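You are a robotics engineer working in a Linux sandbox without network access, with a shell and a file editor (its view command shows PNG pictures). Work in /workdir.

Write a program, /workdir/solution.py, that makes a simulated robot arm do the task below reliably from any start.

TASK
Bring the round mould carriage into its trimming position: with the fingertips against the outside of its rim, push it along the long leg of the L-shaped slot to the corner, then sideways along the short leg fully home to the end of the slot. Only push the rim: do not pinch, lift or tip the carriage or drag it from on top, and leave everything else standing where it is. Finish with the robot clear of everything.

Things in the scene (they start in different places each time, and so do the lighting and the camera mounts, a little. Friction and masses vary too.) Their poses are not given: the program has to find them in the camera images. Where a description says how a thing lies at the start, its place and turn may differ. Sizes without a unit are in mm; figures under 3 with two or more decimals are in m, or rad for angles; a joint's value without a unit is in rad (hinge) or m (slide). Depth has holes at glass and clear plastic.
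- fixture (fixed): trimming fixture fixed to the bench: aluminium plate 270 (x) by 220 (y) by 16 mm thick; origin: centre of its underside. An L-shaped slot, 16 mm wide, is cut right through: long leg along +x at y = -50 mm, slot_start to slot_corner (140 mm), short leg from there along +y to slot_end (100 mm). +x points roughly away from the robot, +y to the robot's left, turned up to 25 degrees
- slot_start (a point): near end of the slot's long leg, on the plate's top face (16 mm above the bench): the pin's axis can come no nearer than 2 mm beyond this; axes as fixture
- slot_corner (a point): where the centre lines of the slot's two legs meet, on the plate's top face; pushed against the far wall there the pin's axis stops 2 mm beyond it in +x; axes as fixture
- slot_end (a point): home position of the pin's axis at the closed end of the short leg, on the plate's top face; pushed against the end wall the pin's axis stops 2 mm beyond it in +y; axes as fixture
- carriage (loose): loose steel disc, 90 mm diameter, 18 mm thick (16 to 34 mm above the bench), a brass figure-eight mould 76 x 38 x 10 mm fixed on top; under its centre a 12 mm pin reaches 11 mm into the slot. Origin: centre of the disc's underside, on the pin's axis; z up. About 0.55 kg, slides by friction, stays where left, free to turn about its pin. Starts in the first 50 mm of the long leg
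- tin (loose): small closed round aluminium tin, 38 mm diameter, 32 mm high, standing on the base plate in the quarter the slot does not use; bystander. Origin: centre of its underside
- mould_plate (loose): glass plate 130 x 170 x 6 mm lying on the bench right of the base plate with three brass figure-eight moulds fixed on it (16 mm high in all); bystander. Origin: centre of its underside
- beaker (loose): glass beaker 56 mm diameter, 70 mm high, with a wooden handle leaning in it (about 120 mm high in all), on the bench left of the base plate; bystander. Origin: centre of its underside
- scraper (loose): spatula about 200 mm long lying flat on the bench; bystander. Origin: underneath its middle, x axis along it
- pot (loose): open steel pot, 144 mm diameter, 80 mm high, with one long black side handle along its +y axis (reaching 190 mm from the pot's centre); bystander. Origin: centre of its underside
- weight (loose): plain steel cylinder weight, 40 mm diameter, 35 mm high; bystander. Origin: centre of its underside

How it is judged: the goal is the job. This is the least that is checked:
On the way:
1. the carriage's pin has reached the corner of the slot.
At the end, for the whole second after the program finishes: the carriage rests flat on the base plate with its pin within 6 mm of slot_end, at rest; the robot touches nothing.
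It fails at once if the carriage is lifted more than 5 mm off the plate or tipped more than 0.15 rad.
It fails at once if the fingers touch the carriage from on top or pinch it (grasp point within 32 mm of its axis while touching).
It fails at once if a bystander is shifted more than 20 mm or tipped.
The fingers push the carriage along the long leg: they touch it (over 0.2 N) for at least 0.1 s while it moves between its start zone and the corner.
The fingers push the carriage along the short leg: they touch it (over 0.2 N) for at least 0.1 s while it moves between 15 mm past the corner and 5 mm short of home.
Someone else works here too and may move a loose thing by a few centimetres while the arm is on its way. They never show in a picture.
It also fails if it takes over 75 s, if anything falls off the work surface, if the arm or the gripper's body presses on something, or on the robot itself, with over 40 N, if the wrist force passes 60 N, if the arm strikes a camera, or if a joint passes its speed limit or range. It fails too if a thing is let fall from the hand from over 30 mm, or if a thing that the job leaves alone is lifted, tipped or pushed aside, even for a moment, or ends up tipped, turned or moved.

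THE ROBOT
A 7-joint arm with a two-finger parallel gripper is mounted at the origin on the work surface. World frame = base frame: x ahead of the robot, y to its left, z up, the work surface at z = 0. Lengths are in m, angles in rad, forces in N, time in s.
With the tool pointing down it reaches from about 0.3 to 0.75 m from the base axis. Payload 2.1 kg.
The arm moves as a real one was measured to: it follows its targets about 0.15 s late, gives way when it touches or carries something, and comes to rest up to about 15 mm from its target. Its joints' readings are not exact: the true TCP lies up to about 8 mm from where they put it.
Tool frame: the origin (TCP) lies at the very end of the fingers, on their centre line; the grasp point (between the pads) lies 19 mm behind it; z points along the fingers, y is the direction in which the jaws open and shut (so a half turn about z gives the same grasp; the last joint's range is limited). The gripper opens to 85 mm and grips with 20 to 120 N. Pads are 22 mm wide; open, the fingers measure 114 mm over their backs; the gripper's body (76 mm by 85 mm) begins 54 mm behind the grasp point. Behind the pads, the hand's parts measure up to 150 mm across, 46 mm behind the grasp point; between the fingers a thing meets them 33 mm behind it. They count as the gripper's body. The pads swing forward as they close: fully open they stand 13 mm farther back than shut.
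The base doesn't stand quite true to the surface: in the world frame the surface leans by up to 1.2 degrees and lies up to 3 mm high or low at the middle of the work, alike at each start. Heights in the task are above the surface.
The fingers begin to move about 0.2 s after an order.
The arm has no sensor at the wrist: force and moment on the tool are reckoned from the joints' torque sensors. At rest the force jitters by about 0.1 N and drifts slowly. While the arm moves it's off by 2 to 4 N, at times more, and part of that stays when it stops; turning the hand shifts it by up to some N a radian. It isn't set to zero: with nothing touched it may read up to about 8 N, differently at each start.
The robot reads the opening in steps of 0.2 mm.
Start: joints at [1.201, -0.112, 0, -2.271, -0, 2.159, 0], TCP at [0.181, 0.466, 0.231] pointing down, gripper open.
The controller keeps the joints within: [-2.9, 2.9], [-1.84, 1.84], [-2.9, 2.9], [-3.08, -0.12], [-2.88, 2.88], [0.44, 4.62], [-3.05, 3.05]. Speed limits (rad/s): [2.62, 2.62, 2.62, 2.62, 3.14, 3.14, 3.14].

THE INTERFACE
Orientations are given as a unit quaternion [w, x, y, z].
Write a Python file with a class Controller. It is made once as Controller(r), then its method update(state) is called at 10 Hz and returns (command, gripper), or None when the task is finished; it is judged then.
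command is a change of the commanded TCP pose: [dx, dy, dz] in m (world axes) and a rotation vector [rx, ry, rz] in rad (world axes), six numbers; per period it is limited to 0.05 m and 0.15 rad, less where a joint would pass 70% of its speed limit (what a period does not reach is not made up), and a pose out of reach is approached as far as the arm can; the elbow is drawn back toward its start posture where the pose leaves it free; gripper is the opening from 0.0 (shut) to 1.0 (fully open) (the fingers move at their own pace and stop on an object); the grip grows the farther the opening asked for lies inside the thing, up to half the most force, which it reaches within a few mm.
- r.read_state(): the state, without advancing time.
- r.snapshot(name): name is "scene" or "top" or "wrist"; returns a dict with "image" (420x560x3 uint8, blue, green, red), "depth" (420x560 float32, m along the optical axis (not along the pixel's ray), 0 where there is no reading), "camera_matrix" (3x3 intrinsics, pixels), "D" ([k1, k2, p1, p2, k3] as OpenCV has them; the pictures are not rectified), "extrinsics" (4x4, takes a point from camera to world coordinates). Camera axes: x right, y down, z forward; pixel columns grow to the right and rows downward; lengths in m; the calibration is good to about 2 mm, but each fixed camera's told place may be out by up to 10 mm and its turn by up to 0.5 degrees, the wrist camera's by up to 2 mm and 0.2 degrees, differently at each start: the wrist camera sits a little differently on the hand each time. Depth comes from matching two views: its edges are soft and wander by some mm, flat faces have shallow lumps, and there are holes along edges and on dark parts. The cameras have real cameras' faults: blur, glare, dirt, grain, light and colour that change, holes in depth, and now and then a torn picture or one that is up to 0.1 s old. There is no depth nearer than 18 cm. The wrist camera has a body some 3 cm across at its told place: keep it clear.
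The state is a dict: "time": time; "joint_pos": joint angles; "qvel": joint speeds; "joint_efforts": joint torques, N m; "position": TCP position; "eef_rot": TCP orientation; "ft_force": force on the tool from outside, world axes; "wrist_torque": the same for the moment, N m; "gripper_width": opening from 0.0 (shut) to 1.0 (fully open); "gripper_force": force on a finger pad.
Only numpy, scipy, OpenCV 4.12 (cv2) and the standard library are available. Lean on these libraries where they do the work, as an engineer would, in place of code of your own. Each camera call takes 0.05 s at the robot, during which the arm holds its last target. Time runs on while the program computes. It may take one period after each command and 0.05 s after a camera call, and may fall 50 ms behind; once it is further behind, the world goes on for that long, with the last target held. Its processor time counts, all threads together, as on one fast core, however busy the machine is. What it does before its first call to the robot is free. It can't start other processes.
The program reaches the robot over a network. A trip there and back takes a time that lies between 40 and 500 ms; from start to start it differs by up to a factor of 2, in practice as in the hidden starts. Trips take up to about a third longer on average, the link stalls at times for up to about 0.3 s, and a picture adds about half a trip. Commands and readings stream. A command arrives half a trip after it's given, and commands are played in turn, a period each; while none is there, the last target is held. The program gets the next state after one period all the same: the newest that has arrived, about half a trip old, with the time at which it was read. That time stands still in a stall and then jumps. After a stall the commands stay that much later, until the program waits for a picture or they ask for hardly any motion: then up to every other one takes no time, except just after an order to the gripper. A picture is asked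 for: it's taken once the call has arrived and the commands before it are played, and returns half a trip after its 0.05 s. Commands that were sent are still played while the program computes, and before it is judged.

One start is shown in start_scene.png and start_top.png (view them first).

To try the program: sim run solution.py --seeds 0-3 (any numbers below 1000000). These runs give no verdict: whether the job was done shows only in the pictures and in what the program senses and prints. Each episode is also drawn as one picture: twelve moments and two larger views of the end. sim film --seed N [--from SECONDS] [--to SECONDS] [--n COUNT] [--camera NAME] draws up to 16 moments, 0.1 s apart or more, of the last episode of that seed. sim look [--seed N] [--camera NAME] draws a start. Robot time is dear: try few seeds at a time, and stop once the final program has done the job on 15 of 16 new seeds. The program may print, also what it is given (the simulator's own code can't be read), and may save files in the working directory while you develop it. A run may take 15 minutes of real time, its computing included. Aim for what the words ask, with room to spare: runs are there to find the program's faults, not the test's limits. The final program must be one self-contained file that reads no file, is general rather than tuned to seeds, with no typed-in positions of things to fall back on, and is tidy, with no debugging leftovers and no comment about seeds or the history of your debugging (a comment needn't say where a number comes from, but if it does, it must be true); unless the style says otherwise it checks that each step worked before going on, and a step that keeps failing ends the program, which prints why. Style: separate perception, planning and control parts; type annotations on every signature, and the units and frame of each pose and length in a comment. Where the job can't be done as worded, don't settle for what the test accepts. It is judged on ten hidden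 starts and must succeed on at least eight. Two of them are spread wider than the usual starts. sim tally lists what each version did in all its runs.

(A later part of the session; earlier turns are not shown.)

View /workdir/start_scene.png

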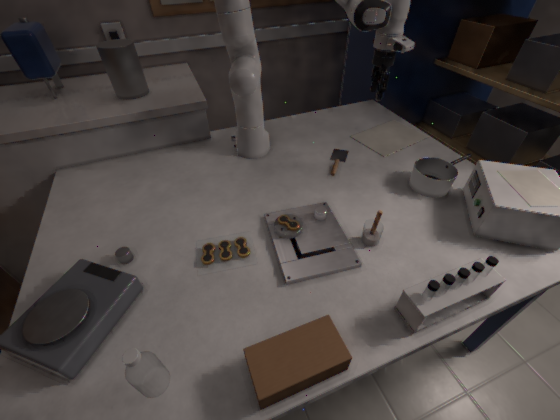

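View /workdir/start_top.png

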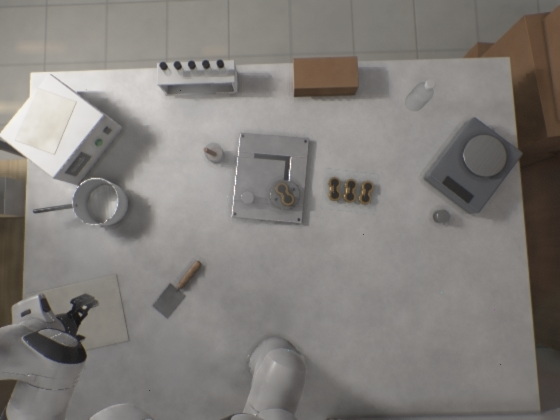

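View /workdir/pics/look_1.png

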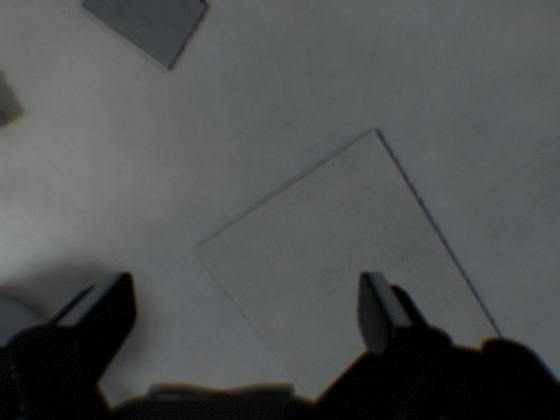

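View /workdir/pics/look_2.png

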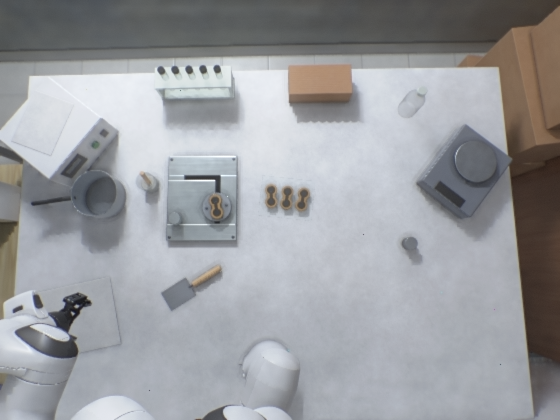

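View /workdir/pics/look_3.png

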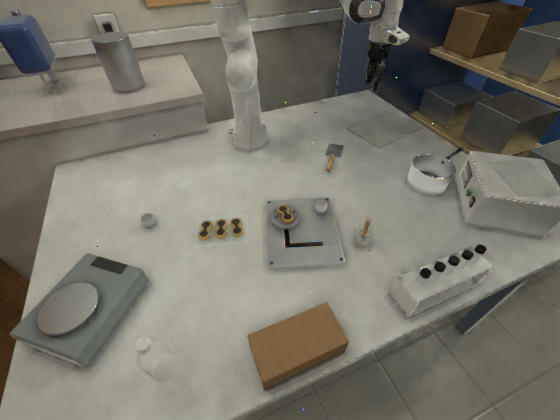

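```bash
mkdir -p /workdir/data; cd /workdir; cat > probe.py <<'E'
import numpy as np, pickle, time, os
from scipy.spatial.transform import Rotation as R
class Controller:
    def __init__(s, r):
        s.r=r; s.g=s.run(); s.d={}
    def update(s, st):
        s.st=st
        return next(s.g,None)
    def run(s):
        np.set_printoptions(precision=4,suppress=True)
        print(s.st)
        for n in ('top','scene','wrist'):
            s.d[n]=s.r.snapshot(n); print(n, s.d[n]['camera_matrix'], s.d[n]['D'], s.d[n]['extrinsics'], s.d[n].keys())
        s.d['st']=s.st
        q=s.st['eef_rot']; print(R.from_quat(q,scalar_first=True).as_matrix())
        for i in range(12):
            yield np.zeros(6),0.0
        s.d['wrist_closed']=s.r.snapshot('wrist')
        pickle.dump(s.d,open('data/p0_%d.pkl'%len(os.listdir('data')),'wb'))
E
sim run probe.py --seeds 0-2; ls data
```

```text
seed 0: ran (4.26 s)
  peaks (forces smoothed over 0.04 s; joint_speed as a share of its limit): {'wrist_N': 0.08, 'joint_speed': 0.0}
  printed:
    {'time': 0.0, 'joint_pos': array([ 1.201 , -0.1079,  0.    , -2.2703, -0.    ,  2.1593,  0.    ]), 'qvel': array([-0.0012, -0.0009, -0.0014, -0.    ,  0.0004,  0.0024,  0.0001]), 'joint_efforts': array([  0.2909, -29.7171,   0.1714,  24.0223,   0.979 ,   1.9282,
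            -0.2076]), 'position': array([0.1806, 0.4661, 0.2297]), 'eef_rot': array([ 0.0009,  0.825 ,  0.5651, -0.0013]), 'ft_force': array([ 2.6418,  3.14  , -5.1359]), 'wrist_torque': array([ 0.389 , -0.656 , -0.2033]), 'gripper_force': 0.0, 'gripper_width': 0.9990632318501171}
    top [[379.715    0.     279.8675]
     [  0.     379.2775 208.4938]
     [  0.       0.       1.    ]] [-0.0539  0.0591 -0.0008  0.0007 -0.0192] [[-0.0102 -0.9949  0.0999  0.3594]
     [-0.9999  0.0105  0.0027 -0.0536]
     [-0.0037 -0.0998 -0.995   1.1803]
     [ 0.      0.      0.      1.    ]] dict_keys(['image', 'depth', 'camera_matrix', 'D', 'extrinsics'])
    scene [[288.3222   0.     279.5   ]
     [  0.     288.3222 209.5   ]
     [  0.       0.       1.    ]] [-0.0091  0.0116  0.      0.      0.    ] [[ 0.3964  0.6443 -0.654   1.0816]
     [ 0.9181 -0.2756  0.2849 -0.3075]
     [ 0.0034 -0.7134 -0.7008  0.711 ]
     [ 0.      0.      0.      1.    ]] dict_keys(['image', 'depth', 'camera_matrix', 'D', 'extrinsics'])
    wrist [[378.35    0.    280.375]
     [  0.    378.175 209.85 ]
     [  0.      0.      1.   ]] [-0.028   0.0185  0.      0.      0.    ] [[-0.9323  0.3482  0.0983  0.145 ]
     [ 0.3618  0.8977  0.2516  0.4075]
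     [-0.0006  0.2701 -0.9628  0.3725]
     [ 0.      0.      0.      1.    ]] dict_keys(['image', 'depth', 'camera_matrix', 'D', 'extrinsics'])
    [[ 0.3614  0.9324 -0.0011]
     [ 0.9324 -0.3614 -0.0029]
     [-0.0031  0.     -1.    ]]
seed 1: ran (3.9 s)
  peaks (forces smoothed over 0.04 s; joint_speed as a share of its limit): {'wrist_N': 0.08, 'joint_speed': 0.0}
  printed:
    {'time': 0.0, 'joint_pos': array([ 1.201 , -0.1079,  0.    , -2.2703,  0.    ,  2.1593, -0.    ]), 'qvel': array([-0.001 , -0.0005,  0.001 ,  0.0011,  0.0006,  0.0014,  0.0004]), 'joint_efforts': array([  0.4204, -28.0458,   0.3665,  25.2077,   0.6263,   3.2917,
            -0.2357]), 'position': array([0.1806, 0.4661, 0.2297]), 'eef_rot': array([ 0.0009,  0.825 ,  0.5651, -0.0013]), 'ft_force': array([-0.0677, -4.3749, -1.3616]), 'wrist_torque': array([-0.1998,  0.0602, -0.2223]), 'gripper_force': 0.0, 'gripper_width': 0.9990632318501171}
    top [[379.715    0.     279.8675]
     [  0.     379.2775 208.4938]
     [  0.       0.       1.    ]] [-0.0539  0.0591 -0.0008  0.0007 -0.0192] [[-0.0201 -0.9938  0.1094  0.3373]
     [-0.9997  0.0211  0.0089 -0.0416]
     [-0.0111 -0.1092 -0.994   1.1987]
     [ 0.      0.      0.      1.    ]] dict_keys(['image', 'depth', 'camera_matrix', 'D', 'extrinsics'])
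    scene [[288.3222   0.     279.5   ]
     [  0.     288.3222 209.5   ]
     [  0.       0.       1.    ]] [-0.0091  0.0116  0.      0.      0.    ] [[ 0.428   0.6141 -0.6631  1.0854]
     [ 0.9038 -0.2854  0.319  -0.3275]
     [ 0.0066 -0.7358 -0.6772  0.6686]
     [ 0.      0.      0.      1.    ]] dict_keys(['image', 'depth', 'camera_matrix', 'D', 'extrinsics'])
    wrist [[378.35    0.    280.375]
     [  0.    378.175 209.85 ]
     [  0.      0.      1.   ]] [-0.028   0.0185  0.      0.      0.    ] [[-0.9323  0.3482  0.0983  0.145 ]
     [ 0.3618  0.8977  0.2516  0.4075]
     [-0.0006  0.2701 -0.9628  0.3725]
     [ 0.      0.      0.      1.    ]] dict_keys(['image', 'depth', 'camera_matrix', 'D', 'extrinsics'])
    [[ 0.3614  0.9324 -0.0011]
     [ 0.9324 -0.3614 -0.0029]
     [-0.0031  0.     -1.    ]]
seed 2: ran (4.14 s)
  peaks (forces smoothed over 0.04 s; joint_speed as a share of its limit): {'wrist_N': 0.07, 'joint_speed': 0.0}
  printed:
    {'time': 0.0, 'joint_pos': array([ 1.201 , -0.1079,  0.    , -2.2703, -0.    ,  2.1593,  0.    ]), 'qvel': array([ 0.0009,  0.0001,  0.0004, -0.0009,  0.0004,  0.0007,  0.    ]), 'joint_efforts': array([ -0.5325, -29.7568,  -0.6114,  25.5217,   0.3335,   2.9136,
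            -0.0986]), 'position': array([0.1806, 0.4661, 0.2297]), 'eef_rot': array([ 0.0009,  0.825 ,  0.5651, -0.0013]), 'ft_force': array([-0.2148, -0.5313, -4.7751]), 'wrist_torque': array([ 0.1947,  0.3225, -0.0479]), 'gripper_force': 0.0, 'gripper_width': 0.9990632318501171}
    top [[379.715    0.     279.8675]
     [  0.     379.2775 208.4938]
     [  0.       0.       1.    ]] [-0.0539  0.0591 -0.0008  0.0007 -0.0192] [[ 0.0143 -0.9942  0.1065  0.3524]
     [-0.9997 -0.0163 -0.0181 -0.0266]
     [ 0.0198 -0.1062 -0.9941  1.2082]
     [ 0.      0.      0.      1.    ]] dict_keys(['image', 'depth', 'camera_matrix', 'D', 'extrinsics'])
    scene [[288.3222   0.     279.5   ]
     [  0.     288.3222 209.5   ]
     [  0.       0.       1.    ]] [-0.0091  0.0116  0.      0.      0.    ] [[ 0.3847  0.641  -0.6641  1.0993]
     [ 0.9229 -0.2787  0.2656 -0.298 ]
     [-0.0148 -0.7151 -0.6988  0.6925]
     [ 0.      0.      0.      1.    ]] dict_keys(['image', 'depth', 'camera_matrix', 'D', 'extrinsics'])
    wrist [[378.35    0.    280.375]
     [  0.    378.175 209.85 ]
     [  0.      0.      1.   ]] [-0.028   0.0185  0.      0.      0.    ] [[-0.9323  0.3482  0.0983  0.145 ]
     [ 0.3618  0.8977  0.2516  0.4075]
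     [-0.0006  0.2701 -0.9628  0.3725]
     [ 0.      0.      0.      1.    ]] dict_keys(['image', 'depth', 'camera_matrix', 'D', 'extrinsics'])
    [[ 0.3614  0.9324 -0.0011]
     [ 0.9324 -0.3614 -0.0029]
     [-0.0031  0.     -1.    ]]
seed 0 drawn, picture: /workdir/pics/film_3_0.png
seed 1 drawn, picture: /workdir/pics/film_3_1.png
seed 2 drawn, picture: /workdir/pics/film_3_2.png
3 run
p0_0.pkl
p0_1.pkl
p0_2.pkl
```

```bash
cd /workdir; cat > viz.py <<'E'
import numpy as np, cv2, pickle
def cloud(s):
    h,w=s['depth'].shape
    u,v=np.meshgrid(np.arange(w),np.arange(h))
    n=cv2.undistortPoints(np.stack([u,v],-1).reshape(-1,1,2).astype(np.float32),s['camera_matrix'],np.array(s['D'])).reshape(h,w,2)
    p=np.dstack([n,np.ones((h,w))])*s['depth'][...,None]
    T=s['extrinsics']; P=p@T[:3,:3].T+T[:3,3]; P[s['depth']<=0]=np.nan
    return P
def hcol(z,lo=-0.02,hi=0.06):
    im=cv2.applyColorMap((np.clip((np.nan_to_num(z)-lo)/(hi-lo),0,1)*255).astype(np.uint8),cv2.COLORMAP_TURBO); im[np.isnan(z)]=0; return im
if __name__=='__main__':
    rows=[]
    for i in range(3):
        d=pickle.load(open(f'data/p0_{i}.pkl','rb'))
        r=[]
        for n,sl in (('top',np.s_[90:270,120:400]),('scene',np.s_[150:330,160:440])):
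            s=d[n]; r+=[s['image'][sl],hcol(cloud(s)[...,2])[sl]]
        rows.append(np.hstack(r))
    cv2.imwrite('pics/a.png',cv2.resize(np.vstack(rows),None,fx=1.7,fy=1.7,interpolation=cv2.INTER_CUBIC))
    cv2.imwrite('pics/b.png',d['wrist_closed']['image'])
E
python3 viz.py
```

View /workdir/pics/a.png

View /workdir/pics/b.png

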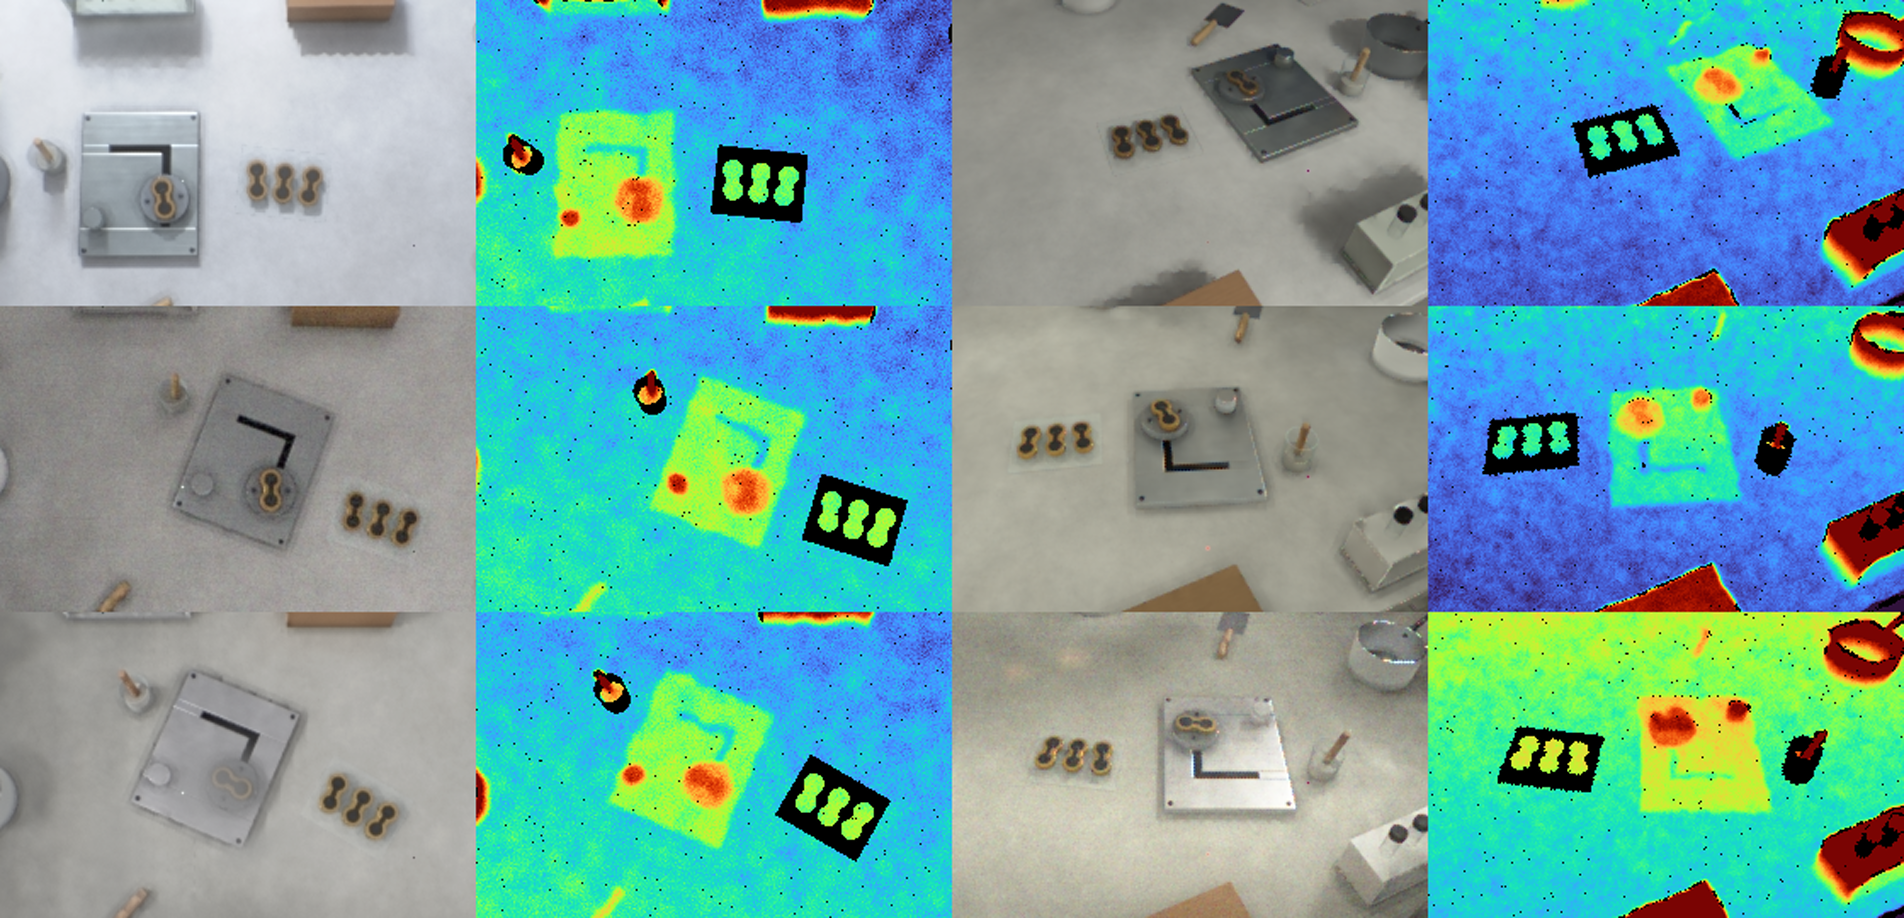

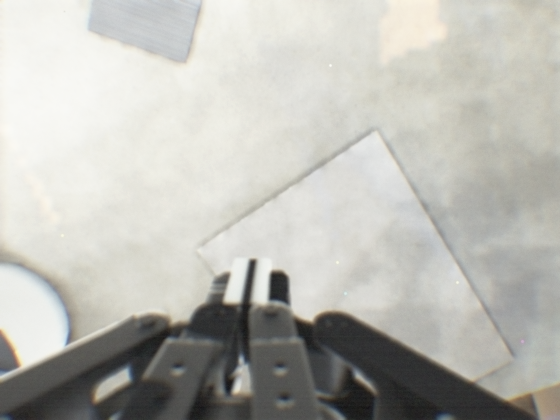

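```bash
cd /workdir; cat > probe.py <<'E'
import numpy as np, pickle, time, os, cv2
from scipy.spatial.transform import Rotation as R
from scipy import ndimage
from scipy.optimize import least_squares
def cloud(s):
    h,w=s['depth'].shape
    u,v=np.meshgrid(np.arange(w),np.arange(h))
    n=cv2.undistortPoints(np.stack([u,v],-1).reshape(-1,1,2).astype(np.float32),s['camera_matrix'],np.array(s['D'])).reshape(h,w,2)
    p=np.dstack([n,np.ones((h,w))])*s['depth'][...,None]
    T=s['extrinsics']; P=p@T[:3,:3].T+T[:3,3]
    return P[s['depth']>0]
def find(s):
    P=cloud(s); P=P[(P[:,0]>.2)&(P[:,0]<.85)&(abs(P[:,1])<.45)&(abs(P[:,2])<.15)]
    Q=P[::10]; A=np.c_[Q[:,:2],np.ones(len(Q))]
    c=least_squares(lambda c:A@c-Q[:,2],[0,0,np.median(Q[:,2])],loss='cauchy',f_scale=.003).x
    h=P[:,2]-P[:,:2]@c[:2]-c[2]
    ij=((P[:,:2]-[.2,-.45])/.005).astype(int)
    g=np.zeros((131,181),np.float32); g[ij[:,0],ij[:,1]]=np.where(h>.008,np.where(h<.06,1,0),-1)
    best=(-1e9,)
    u,v=np.meshgrid(np.arange(-42,43)*.005,np.arange(-42,43)*.005,indexing='ij')
    for a in np.radians(np.arange(-40,41,2)):
        x=u*np.cos(a)+v*np.sin(a); y=-u*np.sin(a)+v*np.cos(a)
        d=np.maximum(abs(x)-.135,abs(y)-.11); k=np.where(d<0,1,np.where(d<.02,-1,0)).astype(np.float32)
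        sc=cv2.filter2D(g,-1,k,borderType=cv2.BORDER_CONSTANT); i=np.unravel_index(sc.argmax(),sc.shape)
        if sc[i]>best[0]: best=(sc[i],np.array([.2,-.45])+(np.array(i)+.5)*.005,a)
    return best
def down(yaw): return R.from_euler('z',yaw)*R.from_euler('x',np.pi)
class Controller:
    def __init__(s, r):
        s.r=r; s.g=s.run(); s.d={}; s.log=[]
    def update(s, st):
        s.st=st
        c=next(s.g,None)
        if c is not None: s.log.append((st,s.p.copy(),s.R.as_quat()))
        return c
    def move(s,p,yaw,T,hold=8):
        p0=s.p.copy(); y0=s.yaw; n=int(T*10)
        for i in range(1,n+1):
            t=i/n; t=t*t*(3-2*t)
            pn=p0+(p-p0)*t; s.yaw=y0+(yaw-y0)*t; Rn=down(s.yaw)
            c=np.r_[pn-s.p,(Rn*s.R.inv()).as_rotvec()]; s.p=pn; s.R=Rn
            yield c,0.0
        for i in range(hold): yield np.zeros(6),0.0
    def snap(s,k):
        t=s.st['time']; s.d[k]=s.r.snapshot('wrist'); s.d[k]['st']=s.r.read_state()
        print(k,t,s.d[k]['st']['time'],(s.d[k]['st']['position']-s.p)*1000,(R.from_quat(s.d[k]['st']['eef_rot'],scalar_first=True)*s.R.inv()).as_rotvec(),s.st['ft_force'])
    def run(s):
        np.set_printoptions(precision=4,suppress=True)
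        s.d['top']=s.r.snapshot('top'); sc,c,a=find(s.d['top']); print(sc,c,np.degrees(a)); s.d['fix']=(c,a)
        s.p=s.st['position'].copy(); s.R=R.from_quat(s.st['eef_rot'],scalar_first=True); m=s.R.as_matrix(); s.yaw=np.arctan2(m[1,0],m[0,0])
        W=lambda x,y,z: np.r_[c+R.from_euler('z',a).as_matrix()[:2,:2]@[x,y],z]
        yield from s.move(W(0.03,-.02,.24),a,3.5); s.snap('w0')
        yield from s.move(W(0.03,-.04,.15),a,1.5); s.snap('w1')
        yield from s.move(W(-.13,-.05,.08),a,2); s.snap('w2')
        yield from s.move(W(0.02,-.05,.08),a,5); 
        yield from s.move(W(0.02,-.1,.2),a-np.pi/2,2.5); s.snap('w3')
        yield from s.move(W(0.07,-.11,.12),a-np.pi/2,1.5); s.snap('w4')
        s.d['log']=s.log
        pickle.dump(s.d,open('data/p1_%d.pkl'%(abs(c[1]*1000)+1000*int(c[0]*1000)),'wb'))
E
sim run probe.py --seeds 0-3; ls data
```

```text
seed 0: ran (25.0 s, 0.05 s of it while the program computed)
  peaks (forces smoothed over 0.04 s; joint_speed as a share of its limit): {'wrist_N': 0.72, 'joint_speed': 0.28}
  printed:
    2784.0 [0.5825 0.0525] -24.000000000000004
    w0 4.6667 5.1083 [ 1.9108 -0.2378 -2.2094] [-0.0026 -0.0239  0.0214] [ 8.4842 -7.0054 -6.3909]
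    w1 7.4083 7.85 [-2.5312  1.6906 -0.1354] [ 0.0041  0.0171 -0.0073] [ 8.0699 -6.4206 -6.0425]
    w2 10.6417 11.1083 [-0.2286 -0.0145 -2.9359] [0.0059 0.0232 0.0135] [ 9.6428 -6.8537 -5.8276]
    w3 20.2083 20.6583 [ 3.398  -0.4322 -4.939 ] [-0.0042 -0.0118  0.0206] [ -1.3825 -12.1441  -5.0113]
    w4 22.9667 23.5833 [-7.4316  0.4109  0.031 ] [-0.0092  0.0199 -0.0145] [ -1.4616 -13.3486  -5.8806]
seed 1: ran (24.32 s)
  peaks (forces smoothed over 0.04 s; joint_speed as a share of its limit): {'wrist_N': 0.59, 'joint_speed': 0.28}
  printed:
    2728.0 [0.5125 0.2175] -2.0
    w0 4.55 4.9083 [ 1.8021 -0.8426 -1.6598] [-0.0007 -0.0267  0.0238] [-7.7731 -2.8869 -2.7846]
    w1 7.1833 7.575 [-2.2513 -1.6472  0.2601] [-0.0167  0.0127 -0.0058] [-5.2569 -2.8953 -0.4878]
    w2 10.3917 10.7583 [-0.0565 -1.069  -2.7686] [-0.0049  0.0227  0.016 ] [-6.9665 -4.1345 -1.299 ]
    w3 19.85 20.2583 [ 3.2376  1.6334 -4.8571] [ 0.0041 -0.0121  0.0197] [-7.5075  3.2583 -2.3789]
    w4 22.5583 22.9333 [-6.6058 -1.2624 -0.3537] [-0.0133  0.0157 -0.0149] [-8.0076  4.1585 -0.919 ]
seed 2: ran (24.9 s)
  peaks (forces smoothed over 0.04 s; joint_speed as a share of its limit): {'wrist_N': 0.75, 'joint_speed': 0.28}
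  printed:
    2777.0 [ 0.5725 -0.0125] -20.0
    w0 4.5583 5.025 [ 1.9903 -0.4484 -2.2921] [-0.0041 -0.0238  0.0213] [-0.967  -1.8082 -2.298 ]
    w1 7.3167 7.7833 [-2.3637  1.7046 -0.2001] [ 0.0048  0.0164 -0.0098] [-3.6011 -2.04   -3.9304]
    w2 10.5667 11.0583 [-0.3304  1.7899 -2.8439] [0.0105 0.0216 0.0147] [-2.2368 -3.3279 -6.4182]
    w3 20.1583 20.7333 [ 3.55   -0.8068 -4.5858] [-0.0052 -0.0125  0.0202] [-4.069   0.8419 -6.8598]
    w4 23.0417 23.475 [-6.6939  1.0119 -0.3652] [-0.0056  0.0188 -0.0054] [-4.7582 -0.6231 -4.64  ]
seed 3: ran (23.92 s, 0.07 s of it while the program computed)
  peaks (forces smoothed over 0.04 s; joint_speed as a share of its limit): {'wrist_N': 0.65, 'joint_speed': 0.28}
  printed:
    2693.0 [0.4975 0.0075] 4.0
    w0 4.575 4.85 [ 0.9802 -1.7096 -0.917 ] [-0.0145 -0.0247 -0.0102] [ 0.5942 -1.1787  1.2087]
    w1 7.15 7.4833 [-3.0132 -1.3792  0.3595] [-0.0134  0.0181 -0.0108] [ 1.5523 -0.8742  2.4794]
    w2 10.2833 10.55 [-0.7105  2.262  -2.3589] [ 0.0073  0.0228 -0.0184] [ 2.4213 -1.895   0.9704]
    w3 19.6667 19.9833 [ 3.6057 -1.9138 -4.6323] [-0.0114 -0.0143  0.023 ] [-0.417  -3.5663  0.6082]
    w4 22.2583 22.55 [-6.6236 -1.6941 -0.1229] [-0.0145  0.0174  0.0252] [ 0.1917 -2.4974  1.4437]
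seed 0 drawn, picture: /workdir/pics/film_7_0.png
seed 1 drawn, picture: /workdir/pics/film_7_1.png
seed 2 drawn, picture: /workdir/pics/film_7_2.png
seed 3 drawn, picture: /workdir/pics/film_7_3.png
4 run
p0_0.pkl
p0_1.pkl
p0_2.pkl
p1_497007.pkl
p1_512217.pkl
p1_572012.pkl
p1_582052.pkl
```

```bash
cd /workdir; cat > v2.py <<'E'
from viz import *
import glob
from scipy.spatial.transform import Rotation as R
fs=sorted(glob.glob('data/p1_*'))
for nm,ks in (('a',('w0','w1')),('b',('w3','w4'))):
  rows=[]
  for f in fs:
    d=pickle.load(open(f,'rb')); r=[]
    for k in ks: r+=[d[k]['image'],hcol(cloud(d[k])[...,2])]
    rows.append(np.hstack(r))
  cv2.imwrite(f'pics/{nm}.png',cv2.resize(np.vstack(rows),None,fx=.85,fy=.85,interpolation=cv2.INTER_AREA))
np.set_printoptions(precision=1,suppress=True,linewidth=200)
d=pickle.load(open(fs[0],'rb'))
for st,p,q in d['log'][::2]:
    print('%.2f'%st['time'],p*1000,(st['position']-p)*1000,(R.from_quat(st['eef_rot'],scalar_first=True)*R.from_quat(q).inv()).as_rotvec()*1000,st['ft_force'])
E
python3 v2.py; python3 -c "import matplotlib"
```

View /workdir/pics/a.png

View /workdir/pics/b.png

```text
0.00 [181.5 464.9 229.7] [-0.8  1.1 -0. ] [-2.9  1.1  2.7] [1.9 0.9 2. ]
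0.47 [187.9 456.2 229.9] [-7.2  9.9 -0.2] [-2.9  1.2 23.5] [1.7 0.9 2.1]
0.67 [199.9 439.7 230.3] [-19.2  26.3  -0.6] [-2.9  1.2 62.4] [1.5 1.2 2. ]
0.86 [216.8 416.5 230.8] [-30.4  45.1  -3. ] [ -6.3   4.1 103.3] [ 0.4  0.7 -0.3]
1.07 [237.9 387.8 231.4] [-37.1  58.9  -5. ] [ -9.3   9.1 132.5] [ 0.9  0.7 -0.5]
1.27 [262.2 354.5 232.1] [-44.2  69.4  -4.5] [ -6.8  13.5 158.8] [0.7 1.7 0.1]
1.48 [289.1 317.7 232.9] [-49.2  76.7  -4.3] [ -5.   14.6 181.9] [ 0.3 -0.7 -0.8]
1.67 [317.7 278.6 233.8] [-53.8  83.6  -4.3] [ -2.8  14.  202.6] [ 0.1  1.4 -1.3]
1.88 [347.3 238.1 234.6] [-54.6  85.3  -4.2] [  0.7  11.4 208.8] [ 2.7  1.3 -0.9]
2.07 [377.1 197.3 235.5] [-56.5  87.9  -3.9] [  4.1   7.4 213.9] [ 2.4 -0.3 -0.8]
2.27 [406.3 157.3 236.4] [-54.9  85.   -3.4] [  6.6   2.4 202. ] [ 1.5 -1.1  0.3]
2.47 [434.1 119.3 237.2] [-57.6  81.9  -4.7] [  6.6   1.9 191.4] [ 2.9 -0.5 -0.9]
2.67 [459.8  84.1 238. ] [-58.7  75.9  -2.2] [ 13.4  -4.7 176.6] [ 0.6 -1.  -1.5]
2.88 [482.6  52.9 238.6] [-54.5  66.8   0.5] [ 15.2 -11.7 156.3] [ 1.8 -2.2  1.4]
3.07 [501.6  26.8 239.2] [-48.9  57.8   0.2] [  3.9 -13.9 140. ] [ 1.4 -0.3  0.1]
3.27 [516.2   6.9 239.6] [-39.8  44.8   0. ] [ -9.2 -16.3 114.5] [ 1.3 -2.  -0.7]
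3.47 [525.5  -5.9 239.9] [-29.1  31.5   0. ] [-11.9 -18.4  81.1] [ 2.7 -1.2  0.2]
3.67 [528.8 -10.4 240. ] [-15.7  15.1  -0.3] [-12.9 -21.   39.3] [-0.4 -2.3 -1.6]
3.87 [528.8 -10.4 240. ] [-5.   2.1 -0.8] [-13.2 -23.    6.2] [ 1.  -1.2 -0.6]
4.06 [528.8 -10.4 240. ] [ 0.2 -2.4 -1.3] [-13.7 -23.8  -7.8] [ 1.8 -0.7  0.2]
4.26 [528.8 -10.4 240. ] [ 0.9 -1.5 -1.4] [-13.8 -23.7  -7.8] [ 1.5 -0.6  0.9]
4.46 [528.8 -10.4 240. ] [ 0.9 -1.7 -1.2] [-14.1 -24.1  -8.8] [ 0.6 -1.2  1.1]
4.96 [528.9 -11.3 235.6] [ 0.9 -0.8  3.4] [-14.6 -24.6 -10.5] [ 0.3 -0.8  1.2]
5.16 [529.1 -13.9 224.2] [ 0.7  1.6 14.7] [-14.7 -24.4 -10.8] [ 0.5 -0.7  0.9]
5.36 [529.3 -17.4 208.3] [-0.1  4.3 27.7] [-15.4 -18.8 -11.8] [ 1.3 -0.7  0.8]
5.56 [529.6 -21.3 190.5] [-2.4  5.4 35.8] [-16.8  -0.1 -12.2] [ 3.2 -1.1  1.2]
5.76 [529.9 -25.1 173.3] [-4.7  5.6 37.3] [-17.5  17.  -12. ] [ 3.4 -1.8  1.7]
5.96 [530.1 -28.2 159.4] [-4.8  4.7 32.6] [-17.7  19.7 -11.7] [ 3.3 -2.4 -0.4]
6.14 [530.2 -30.1 151.1] [-4.8  3.  24.9] [-17.5  19.9 -11.5] [ 1.9 -0.1  0.8]
6.36 [530.2 -30.3 150. ] [-4.4 -0.1 10.6] [-17.4  19.8 -11.2] [ 2.5 -1.4  0.3]
6.54 [530.2 -30.3 150. ] [-3.8 -1.8  2.5] [-17.3  19.5 -11. ] [ 2.  -0.9  1.9]
6.76 [530.2 -30.3 150. ] [-3.2 -2.   0.6] [-16.7  18.5 -10.8] [ 2.2 -0.4  2.7]
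6.96 [530.2 -30.3 150. ] [-3.1 -1.7  0.5] [-15.7  18.2 -10.6] [ 1.5 -0.4  2.4]
7.15 [529.1 -30.5 149.5] [-1.9 -1.4  1. ] [-14.8  18.2 -10.7] [ 1.6 -0.9  2.5]
7.68 [520.6 -31.6 145.7] [ 6.6 -0.1  4.6] [-13.3  18.1 -10.8] [ 1.5 -1.1  2.3]
7.88 [505.4 -33.6 139.1] [21.2  1.8 10.7] [-12.9  19.3 -11.1] [ 2.2 -1.1  2. ]
8.07 [485.4 -36.3 130.3] [36.   3.4 13.7] [-12.   25.  -12.9] [ 2.2 -1.9  1.6]
8.28 [462.6 -39.3 120.2] [44.4  4.3 13.4] [ -9.2  31.8 -14.6] [ 3.  -1.3 -0.3]
8.48 [438.9 -42.5 109.8] [48.   5.4 15.3] [ -4.4  34.1 -16.2] [ 1.7 -1.1 -0.5]
8.68 [416.1 -45.5  99.7] [48.3  6.4 15.8] [  0.5  34.9 -18. ] [ 2.2 -1.3  0.5]
8.88 [396.1 -48.1  90.9] [43.   6.6 13.4] [  5.6  35.  -20.1] [ 2.4 -1.6  0.2]
9.08 [381.  -50.2  84.3] [35.   6.2 10.1] [  8.5  34.3 -21.3] [ 2.1 -0.5 -0. ]
9.28 [372.5 -51.3  80.5] [23.1  4.9  5.5] [  9.2  32.7 -21.3] [ 1.6 -1.5  0.3]
9.47 [371.3 -51.4  80. ] [9.5 3.4 0.2] [  9.6  30.2 -21.1] [ 1.7 -2.   0.1]
9.67 [371.3 -51.4  80. ] [ 1.   2.6 -2.7] [  9.9  27.  -20.8] [ 2.6 -1.5  0.2]
9.88 [371.3 -51.4  80. ] [-0.9  2.6 -2.7] [  9.5  23.5 -20.2] [ 2.6 -1.7  0.8]
10.06 [371.3 -51.4  80. ] [-0.7  2.6 -2.4] [  8.8  22.8 -19.5] [ 2.4 -1.5  1. ]
10.28 [371.5 -51.4  80. ] [-0.9  2.4 -2.4] [  8.1  22.8 -19. ] [ 2.4 -1.9  1. ]
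10.77 [372.9 -51.3  80. ] [-2.3  2.1 -2.4] [  7.1  22.8 -18.3] [ 2.1 -1.6  0.7]
10.97 [375.5 -51.2  80. ] [-4.8  1.9 -2.3] [  6.8  22.6 -18. ] [ 2.1 -1.4  0.6]
11.08 [379.3 -50.9  80. ] [-8.4  1.7 -2.3] [  6.4  21.9 -17.6] [ 2.3 -1.5  0.5]
11.37 [384.1 -50.6  80. ] [-12.    1.7  -1.9] [  5.1  17.9 -15.8] [ 1.7 -1.7 -0. ]
11.57 [389.8 -50.2  80. ] [-16.1   1.5  -1.1] [  4.   14.  -14.2] [ 0.7 -1.3 -1. ]
11.76 [396.4 -49.7  80. ] [-18.4   1.2   1.3] [  2.5   7.  -11.9] [ 0.9 -2.  -0.8]
11.97 [403.6 -49.2  80. ] [-20.2   0.8   2.8] [ 0.7  2.1 -9.1] [ 2.2 -1.4 -0.4]
12.16 [411.4 -48.6  80. ] [-21.8   0.2   2.6] [-1.1  0.8 -6.1] [ 2.  -1.3 -1.2]
12.34 [419.7 -48.1  80. ] [-23.2  -0.4   2.4] [-2.8 -0.7 -3.1] [ 1.8 -2.  -0.1]
12.56 [428.3 -47.5  80. ] [-23.   -0.9   2.3] [-4.8 -3.5  0.7] [ 1.3 -0.6 -0.5]
12.75 [437.2 -46.8  80. ] [-23.5  -1.4   2.2] [-6.4 -6.6  4.1] [ 0.9 -2.1 -0.6]
12.96 [446.1 -46.2  80. ] [-23.   -1.9   2.1] [ -8.  -10.3   7.8] [ 1.8 -1.6 -1. ]
13.17 [455.1 -45.6  80. ] [-22.   -2.3   1.9] [ -9.5 -14.5  11.3] [ 0.7 -1.1 -0. ]
13.36 [463.9 -45.   80. ] [-21.5  -2.6   1.7] [-10.3 -18.7  13.6] [ 1.9 -1.3 -1.7]
13.56 [472.5 -44.4  80. ] [-20.3  -2.8   1.5] [-10.9 -23.5  15.9] [ 2.  -0.2 -0. ]
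13.77 [480.8 -43.8  80. ] [-18.7  -3.    1.2] [-11.4 -27.1  18.2] [ 0.2 -1.5  0.9]
13.96 [488.6 -43.2  80. ] [-18.1  -3.1   1.2] [-11.4 -27.3  20.2] [ 1.5 -1.3  1.2]
14.17 [495.9 -42.7  80. ] [-16.7  -3.2   1.1] [-11.4 -27.2  22.4] [ 0.9  0.1 -0.1]
14.35 [502.4 -42.3  80. ] [-16.   -3.3   1. ] [-11.4 -27.   24.1] [ 2.  -1.2 -0.6]
14.56 [508.1 -41.9  80. ] [-14.   -3.3   0.9] [-11.4 -26.7  25.3] [ 0.1 -1.6 -0.5]
14.75 [513.  -41.5  80. ] [-12.4  -3.3   0.8] [-11.5 -26.5  25.4] [-0.6 -0.8 -0.7]
14.97 [516.7 -41.3  80. ] [-9.7 -3.2  0.7] [-11.5 -26.1  25.2] [-0.  -1.2 -0.8]
15.17 [519.4 -41.1  80. ] [-7.3 -3.1  0.5] [-11.4 -25.8  25.1] [ 1.3 -2.3 -0.1]
15.37 [520.8 -41.   80. ] [-4.7 -3.   0.4] [-11.4 -25.4  25. ] [ 1.6 -2.1  0.9]
15.56 [520.9 -41.   80. ] [-2.  -2.9  0.2] [-11.3 -25.   24.9] [ 2.1 -2.9 -0.4]
15.76 [520.9 -41.   80. ] [-0.3 -2.8  0.1] [-11.3 -24.5  24.9] [ 3.7 -2.   0.2]
15.95 [520.9 -41.   80. ] [ 0.2 -2.8 -0.1] [-11.2 -24.1  24.8] [ 3.5 -2.4  1. ]
16.17 [520.9 -41.   80. ] [ 0.1 -2.8 -0.1] [-11.2 -24.   24.8] [ 3.4 -2.5  0.9]
16.37 [521.  -41.2  80.6] [ 0.1 -2.5 -0.7] [-11.3 -23.9  32.2] [ 3.4 -2.5  0.9]
16.56 [521.1 -43.   84.8] [-0.  -0.8 -4.9] [-12.  -23.6  87.3] [ 3.3 -2.5  0.9]
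16.76 [521.3 -46.2  92.5] [ -0.1   2.4 -12.5] [-13.1 -23.  184.1] [ 2.5 -2.7  0.6]
16.97 [521.6 -50.5 103. ] [  1.1   6.7 -21.2] [-13.8 -22.  282.1] [ 1.2 -0.4  0.7]
17.16 [522.  -55.7 115.5] [  3.3   9.6 -29.9] [-14.6 -20.2 365.9] [ 2.9 -1.   0.4]
17.34 [522.4 -61.5 129.3] [  4.3  10.1 -35.4] [-16.3 -18.6 434.9] [ 1.  -0.5  0.3]
17.55 [522.8 -67.4 143.6] [  4.3  10.1 -36.2] [-18.  -18.3 465. ] [ 2.3 -1.6 -1.1]
17.76 [523.2 -73.3 157.8] [  4.    9.7 -35.8] [-19.  -17.9 469.6] [ 2.4 -2.  -0.2]
17.95 [523.6 -78.8 171. ] [  4.    9.5 -35.3] [-19.3 -17.4 465.6] [ 1.5 -2.5 -0.4]
18.17 [523.9 -83.6 182.6] [  4.1   8.3 -31.2] [-18.6 -17.2 415.4] [ 2.6 -3.7 -0.2]
18.36 [524.2 -87.4 191.8] [  4.1   7.5 -27.4] [-17.6 -16.9 365.3] [ 2.4 -3.   0.6]
18.56 [524.4 -90.  197.8] [  4.1   6.  -21.5] [-16.  -16.6 284.6] [ 0.7 -3.  -0.2]
18.76 [524.4 -90.9 200. ] [  4.2   3.3 -14. ] [-14.2 -16.4 180.7] [-0.  -2.4 -0.5]
18.97 [524.4 -90.9 200. ] [ 4.1  0.2 -7.3] [-12.6 -15.8  82.1] [ 0.  -2.8 -0.2]
19.16 [524.4 -90.9 200. ] [ 3.9 -1.2 -4.7] [-11.9 -15.1  36.3] [-0.3 -3.1 -0.5]
19.37 [524.4 -90.9 200. ] [ 3.7 -1.7 -4.6] [-11.7 -14.3  25. ] [-0.8 -3.2  0.7]
19.57 [524.4 -90.9 200. ] [ 3.6 -2.  -4.6] [-11.6 -14.3  23.3] [-0.5 -3.5  0.5]
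20.07 [526.9 -91.2 196.1] [ 1.1 -1.6 -0.7] [-11.4 -14.3  23. ] [-0.4 -3.1  0.8]
20.27 [533.3 -92.  186. ] [-5.3 -0.8  9.4] [-11.4 -14.3  23. ] [-0.5 -3.3  0.8]
20.46 [542.2 -93.1 171.8] [-14.2   0.5  23.5] [-11.3 -14.2  23.2] [-0.6 -3.1  0.6]
20.68 [552.2 -94.4 156. ] [-25.4   2.1  32.1] [-9.8 -1.2 23.6] [-0.7 -2.9  1.6]
20.87 [561.9 -95.7 140.7] [-30.5   2.5  34.4] [-9.9 12.1 24.2] [ 0.4 -2.1  0.9]
21.07 [569.7 -96.7 128.3] [-27.9   1.7  29.5] [-12.4  14.8  25. ] [-1.  -3.   0.8]
21.27 [574.4 -97.3 121. ] [-23.    0.6  21.7] [-14.4  16.2  25.6] [-1.4 -3.6  1.2]
21.48 [575.  -97.3 120. ] [-14.6  -0.8   8.9] [-15.9  17.4  26.1] [-0.3 -3.1  0.2]
21.68 [575.  -97.3 120. ] [-9.3 -1.6  1.1] [-16.3  18.6  26.2] [-0.4 -3.2  0.3]
21.88 [575.  -97.3 120. ] [-7.1 -1.9 -0.5] [-16.1  18.5  26. ] [ 0.3 -2.3  1.8]
22.07 [575.  -97.3 120. ] [-6.6 -1.9 -0.1] [-15.7  17.6  25.7] [ 0.1 -2.4  1.2]
Traceback (most recent call last):
  File "<string>", line 1, in <module>
    import matplotlib
ModuleNotFoundError: No module named 'matplotlib'
```

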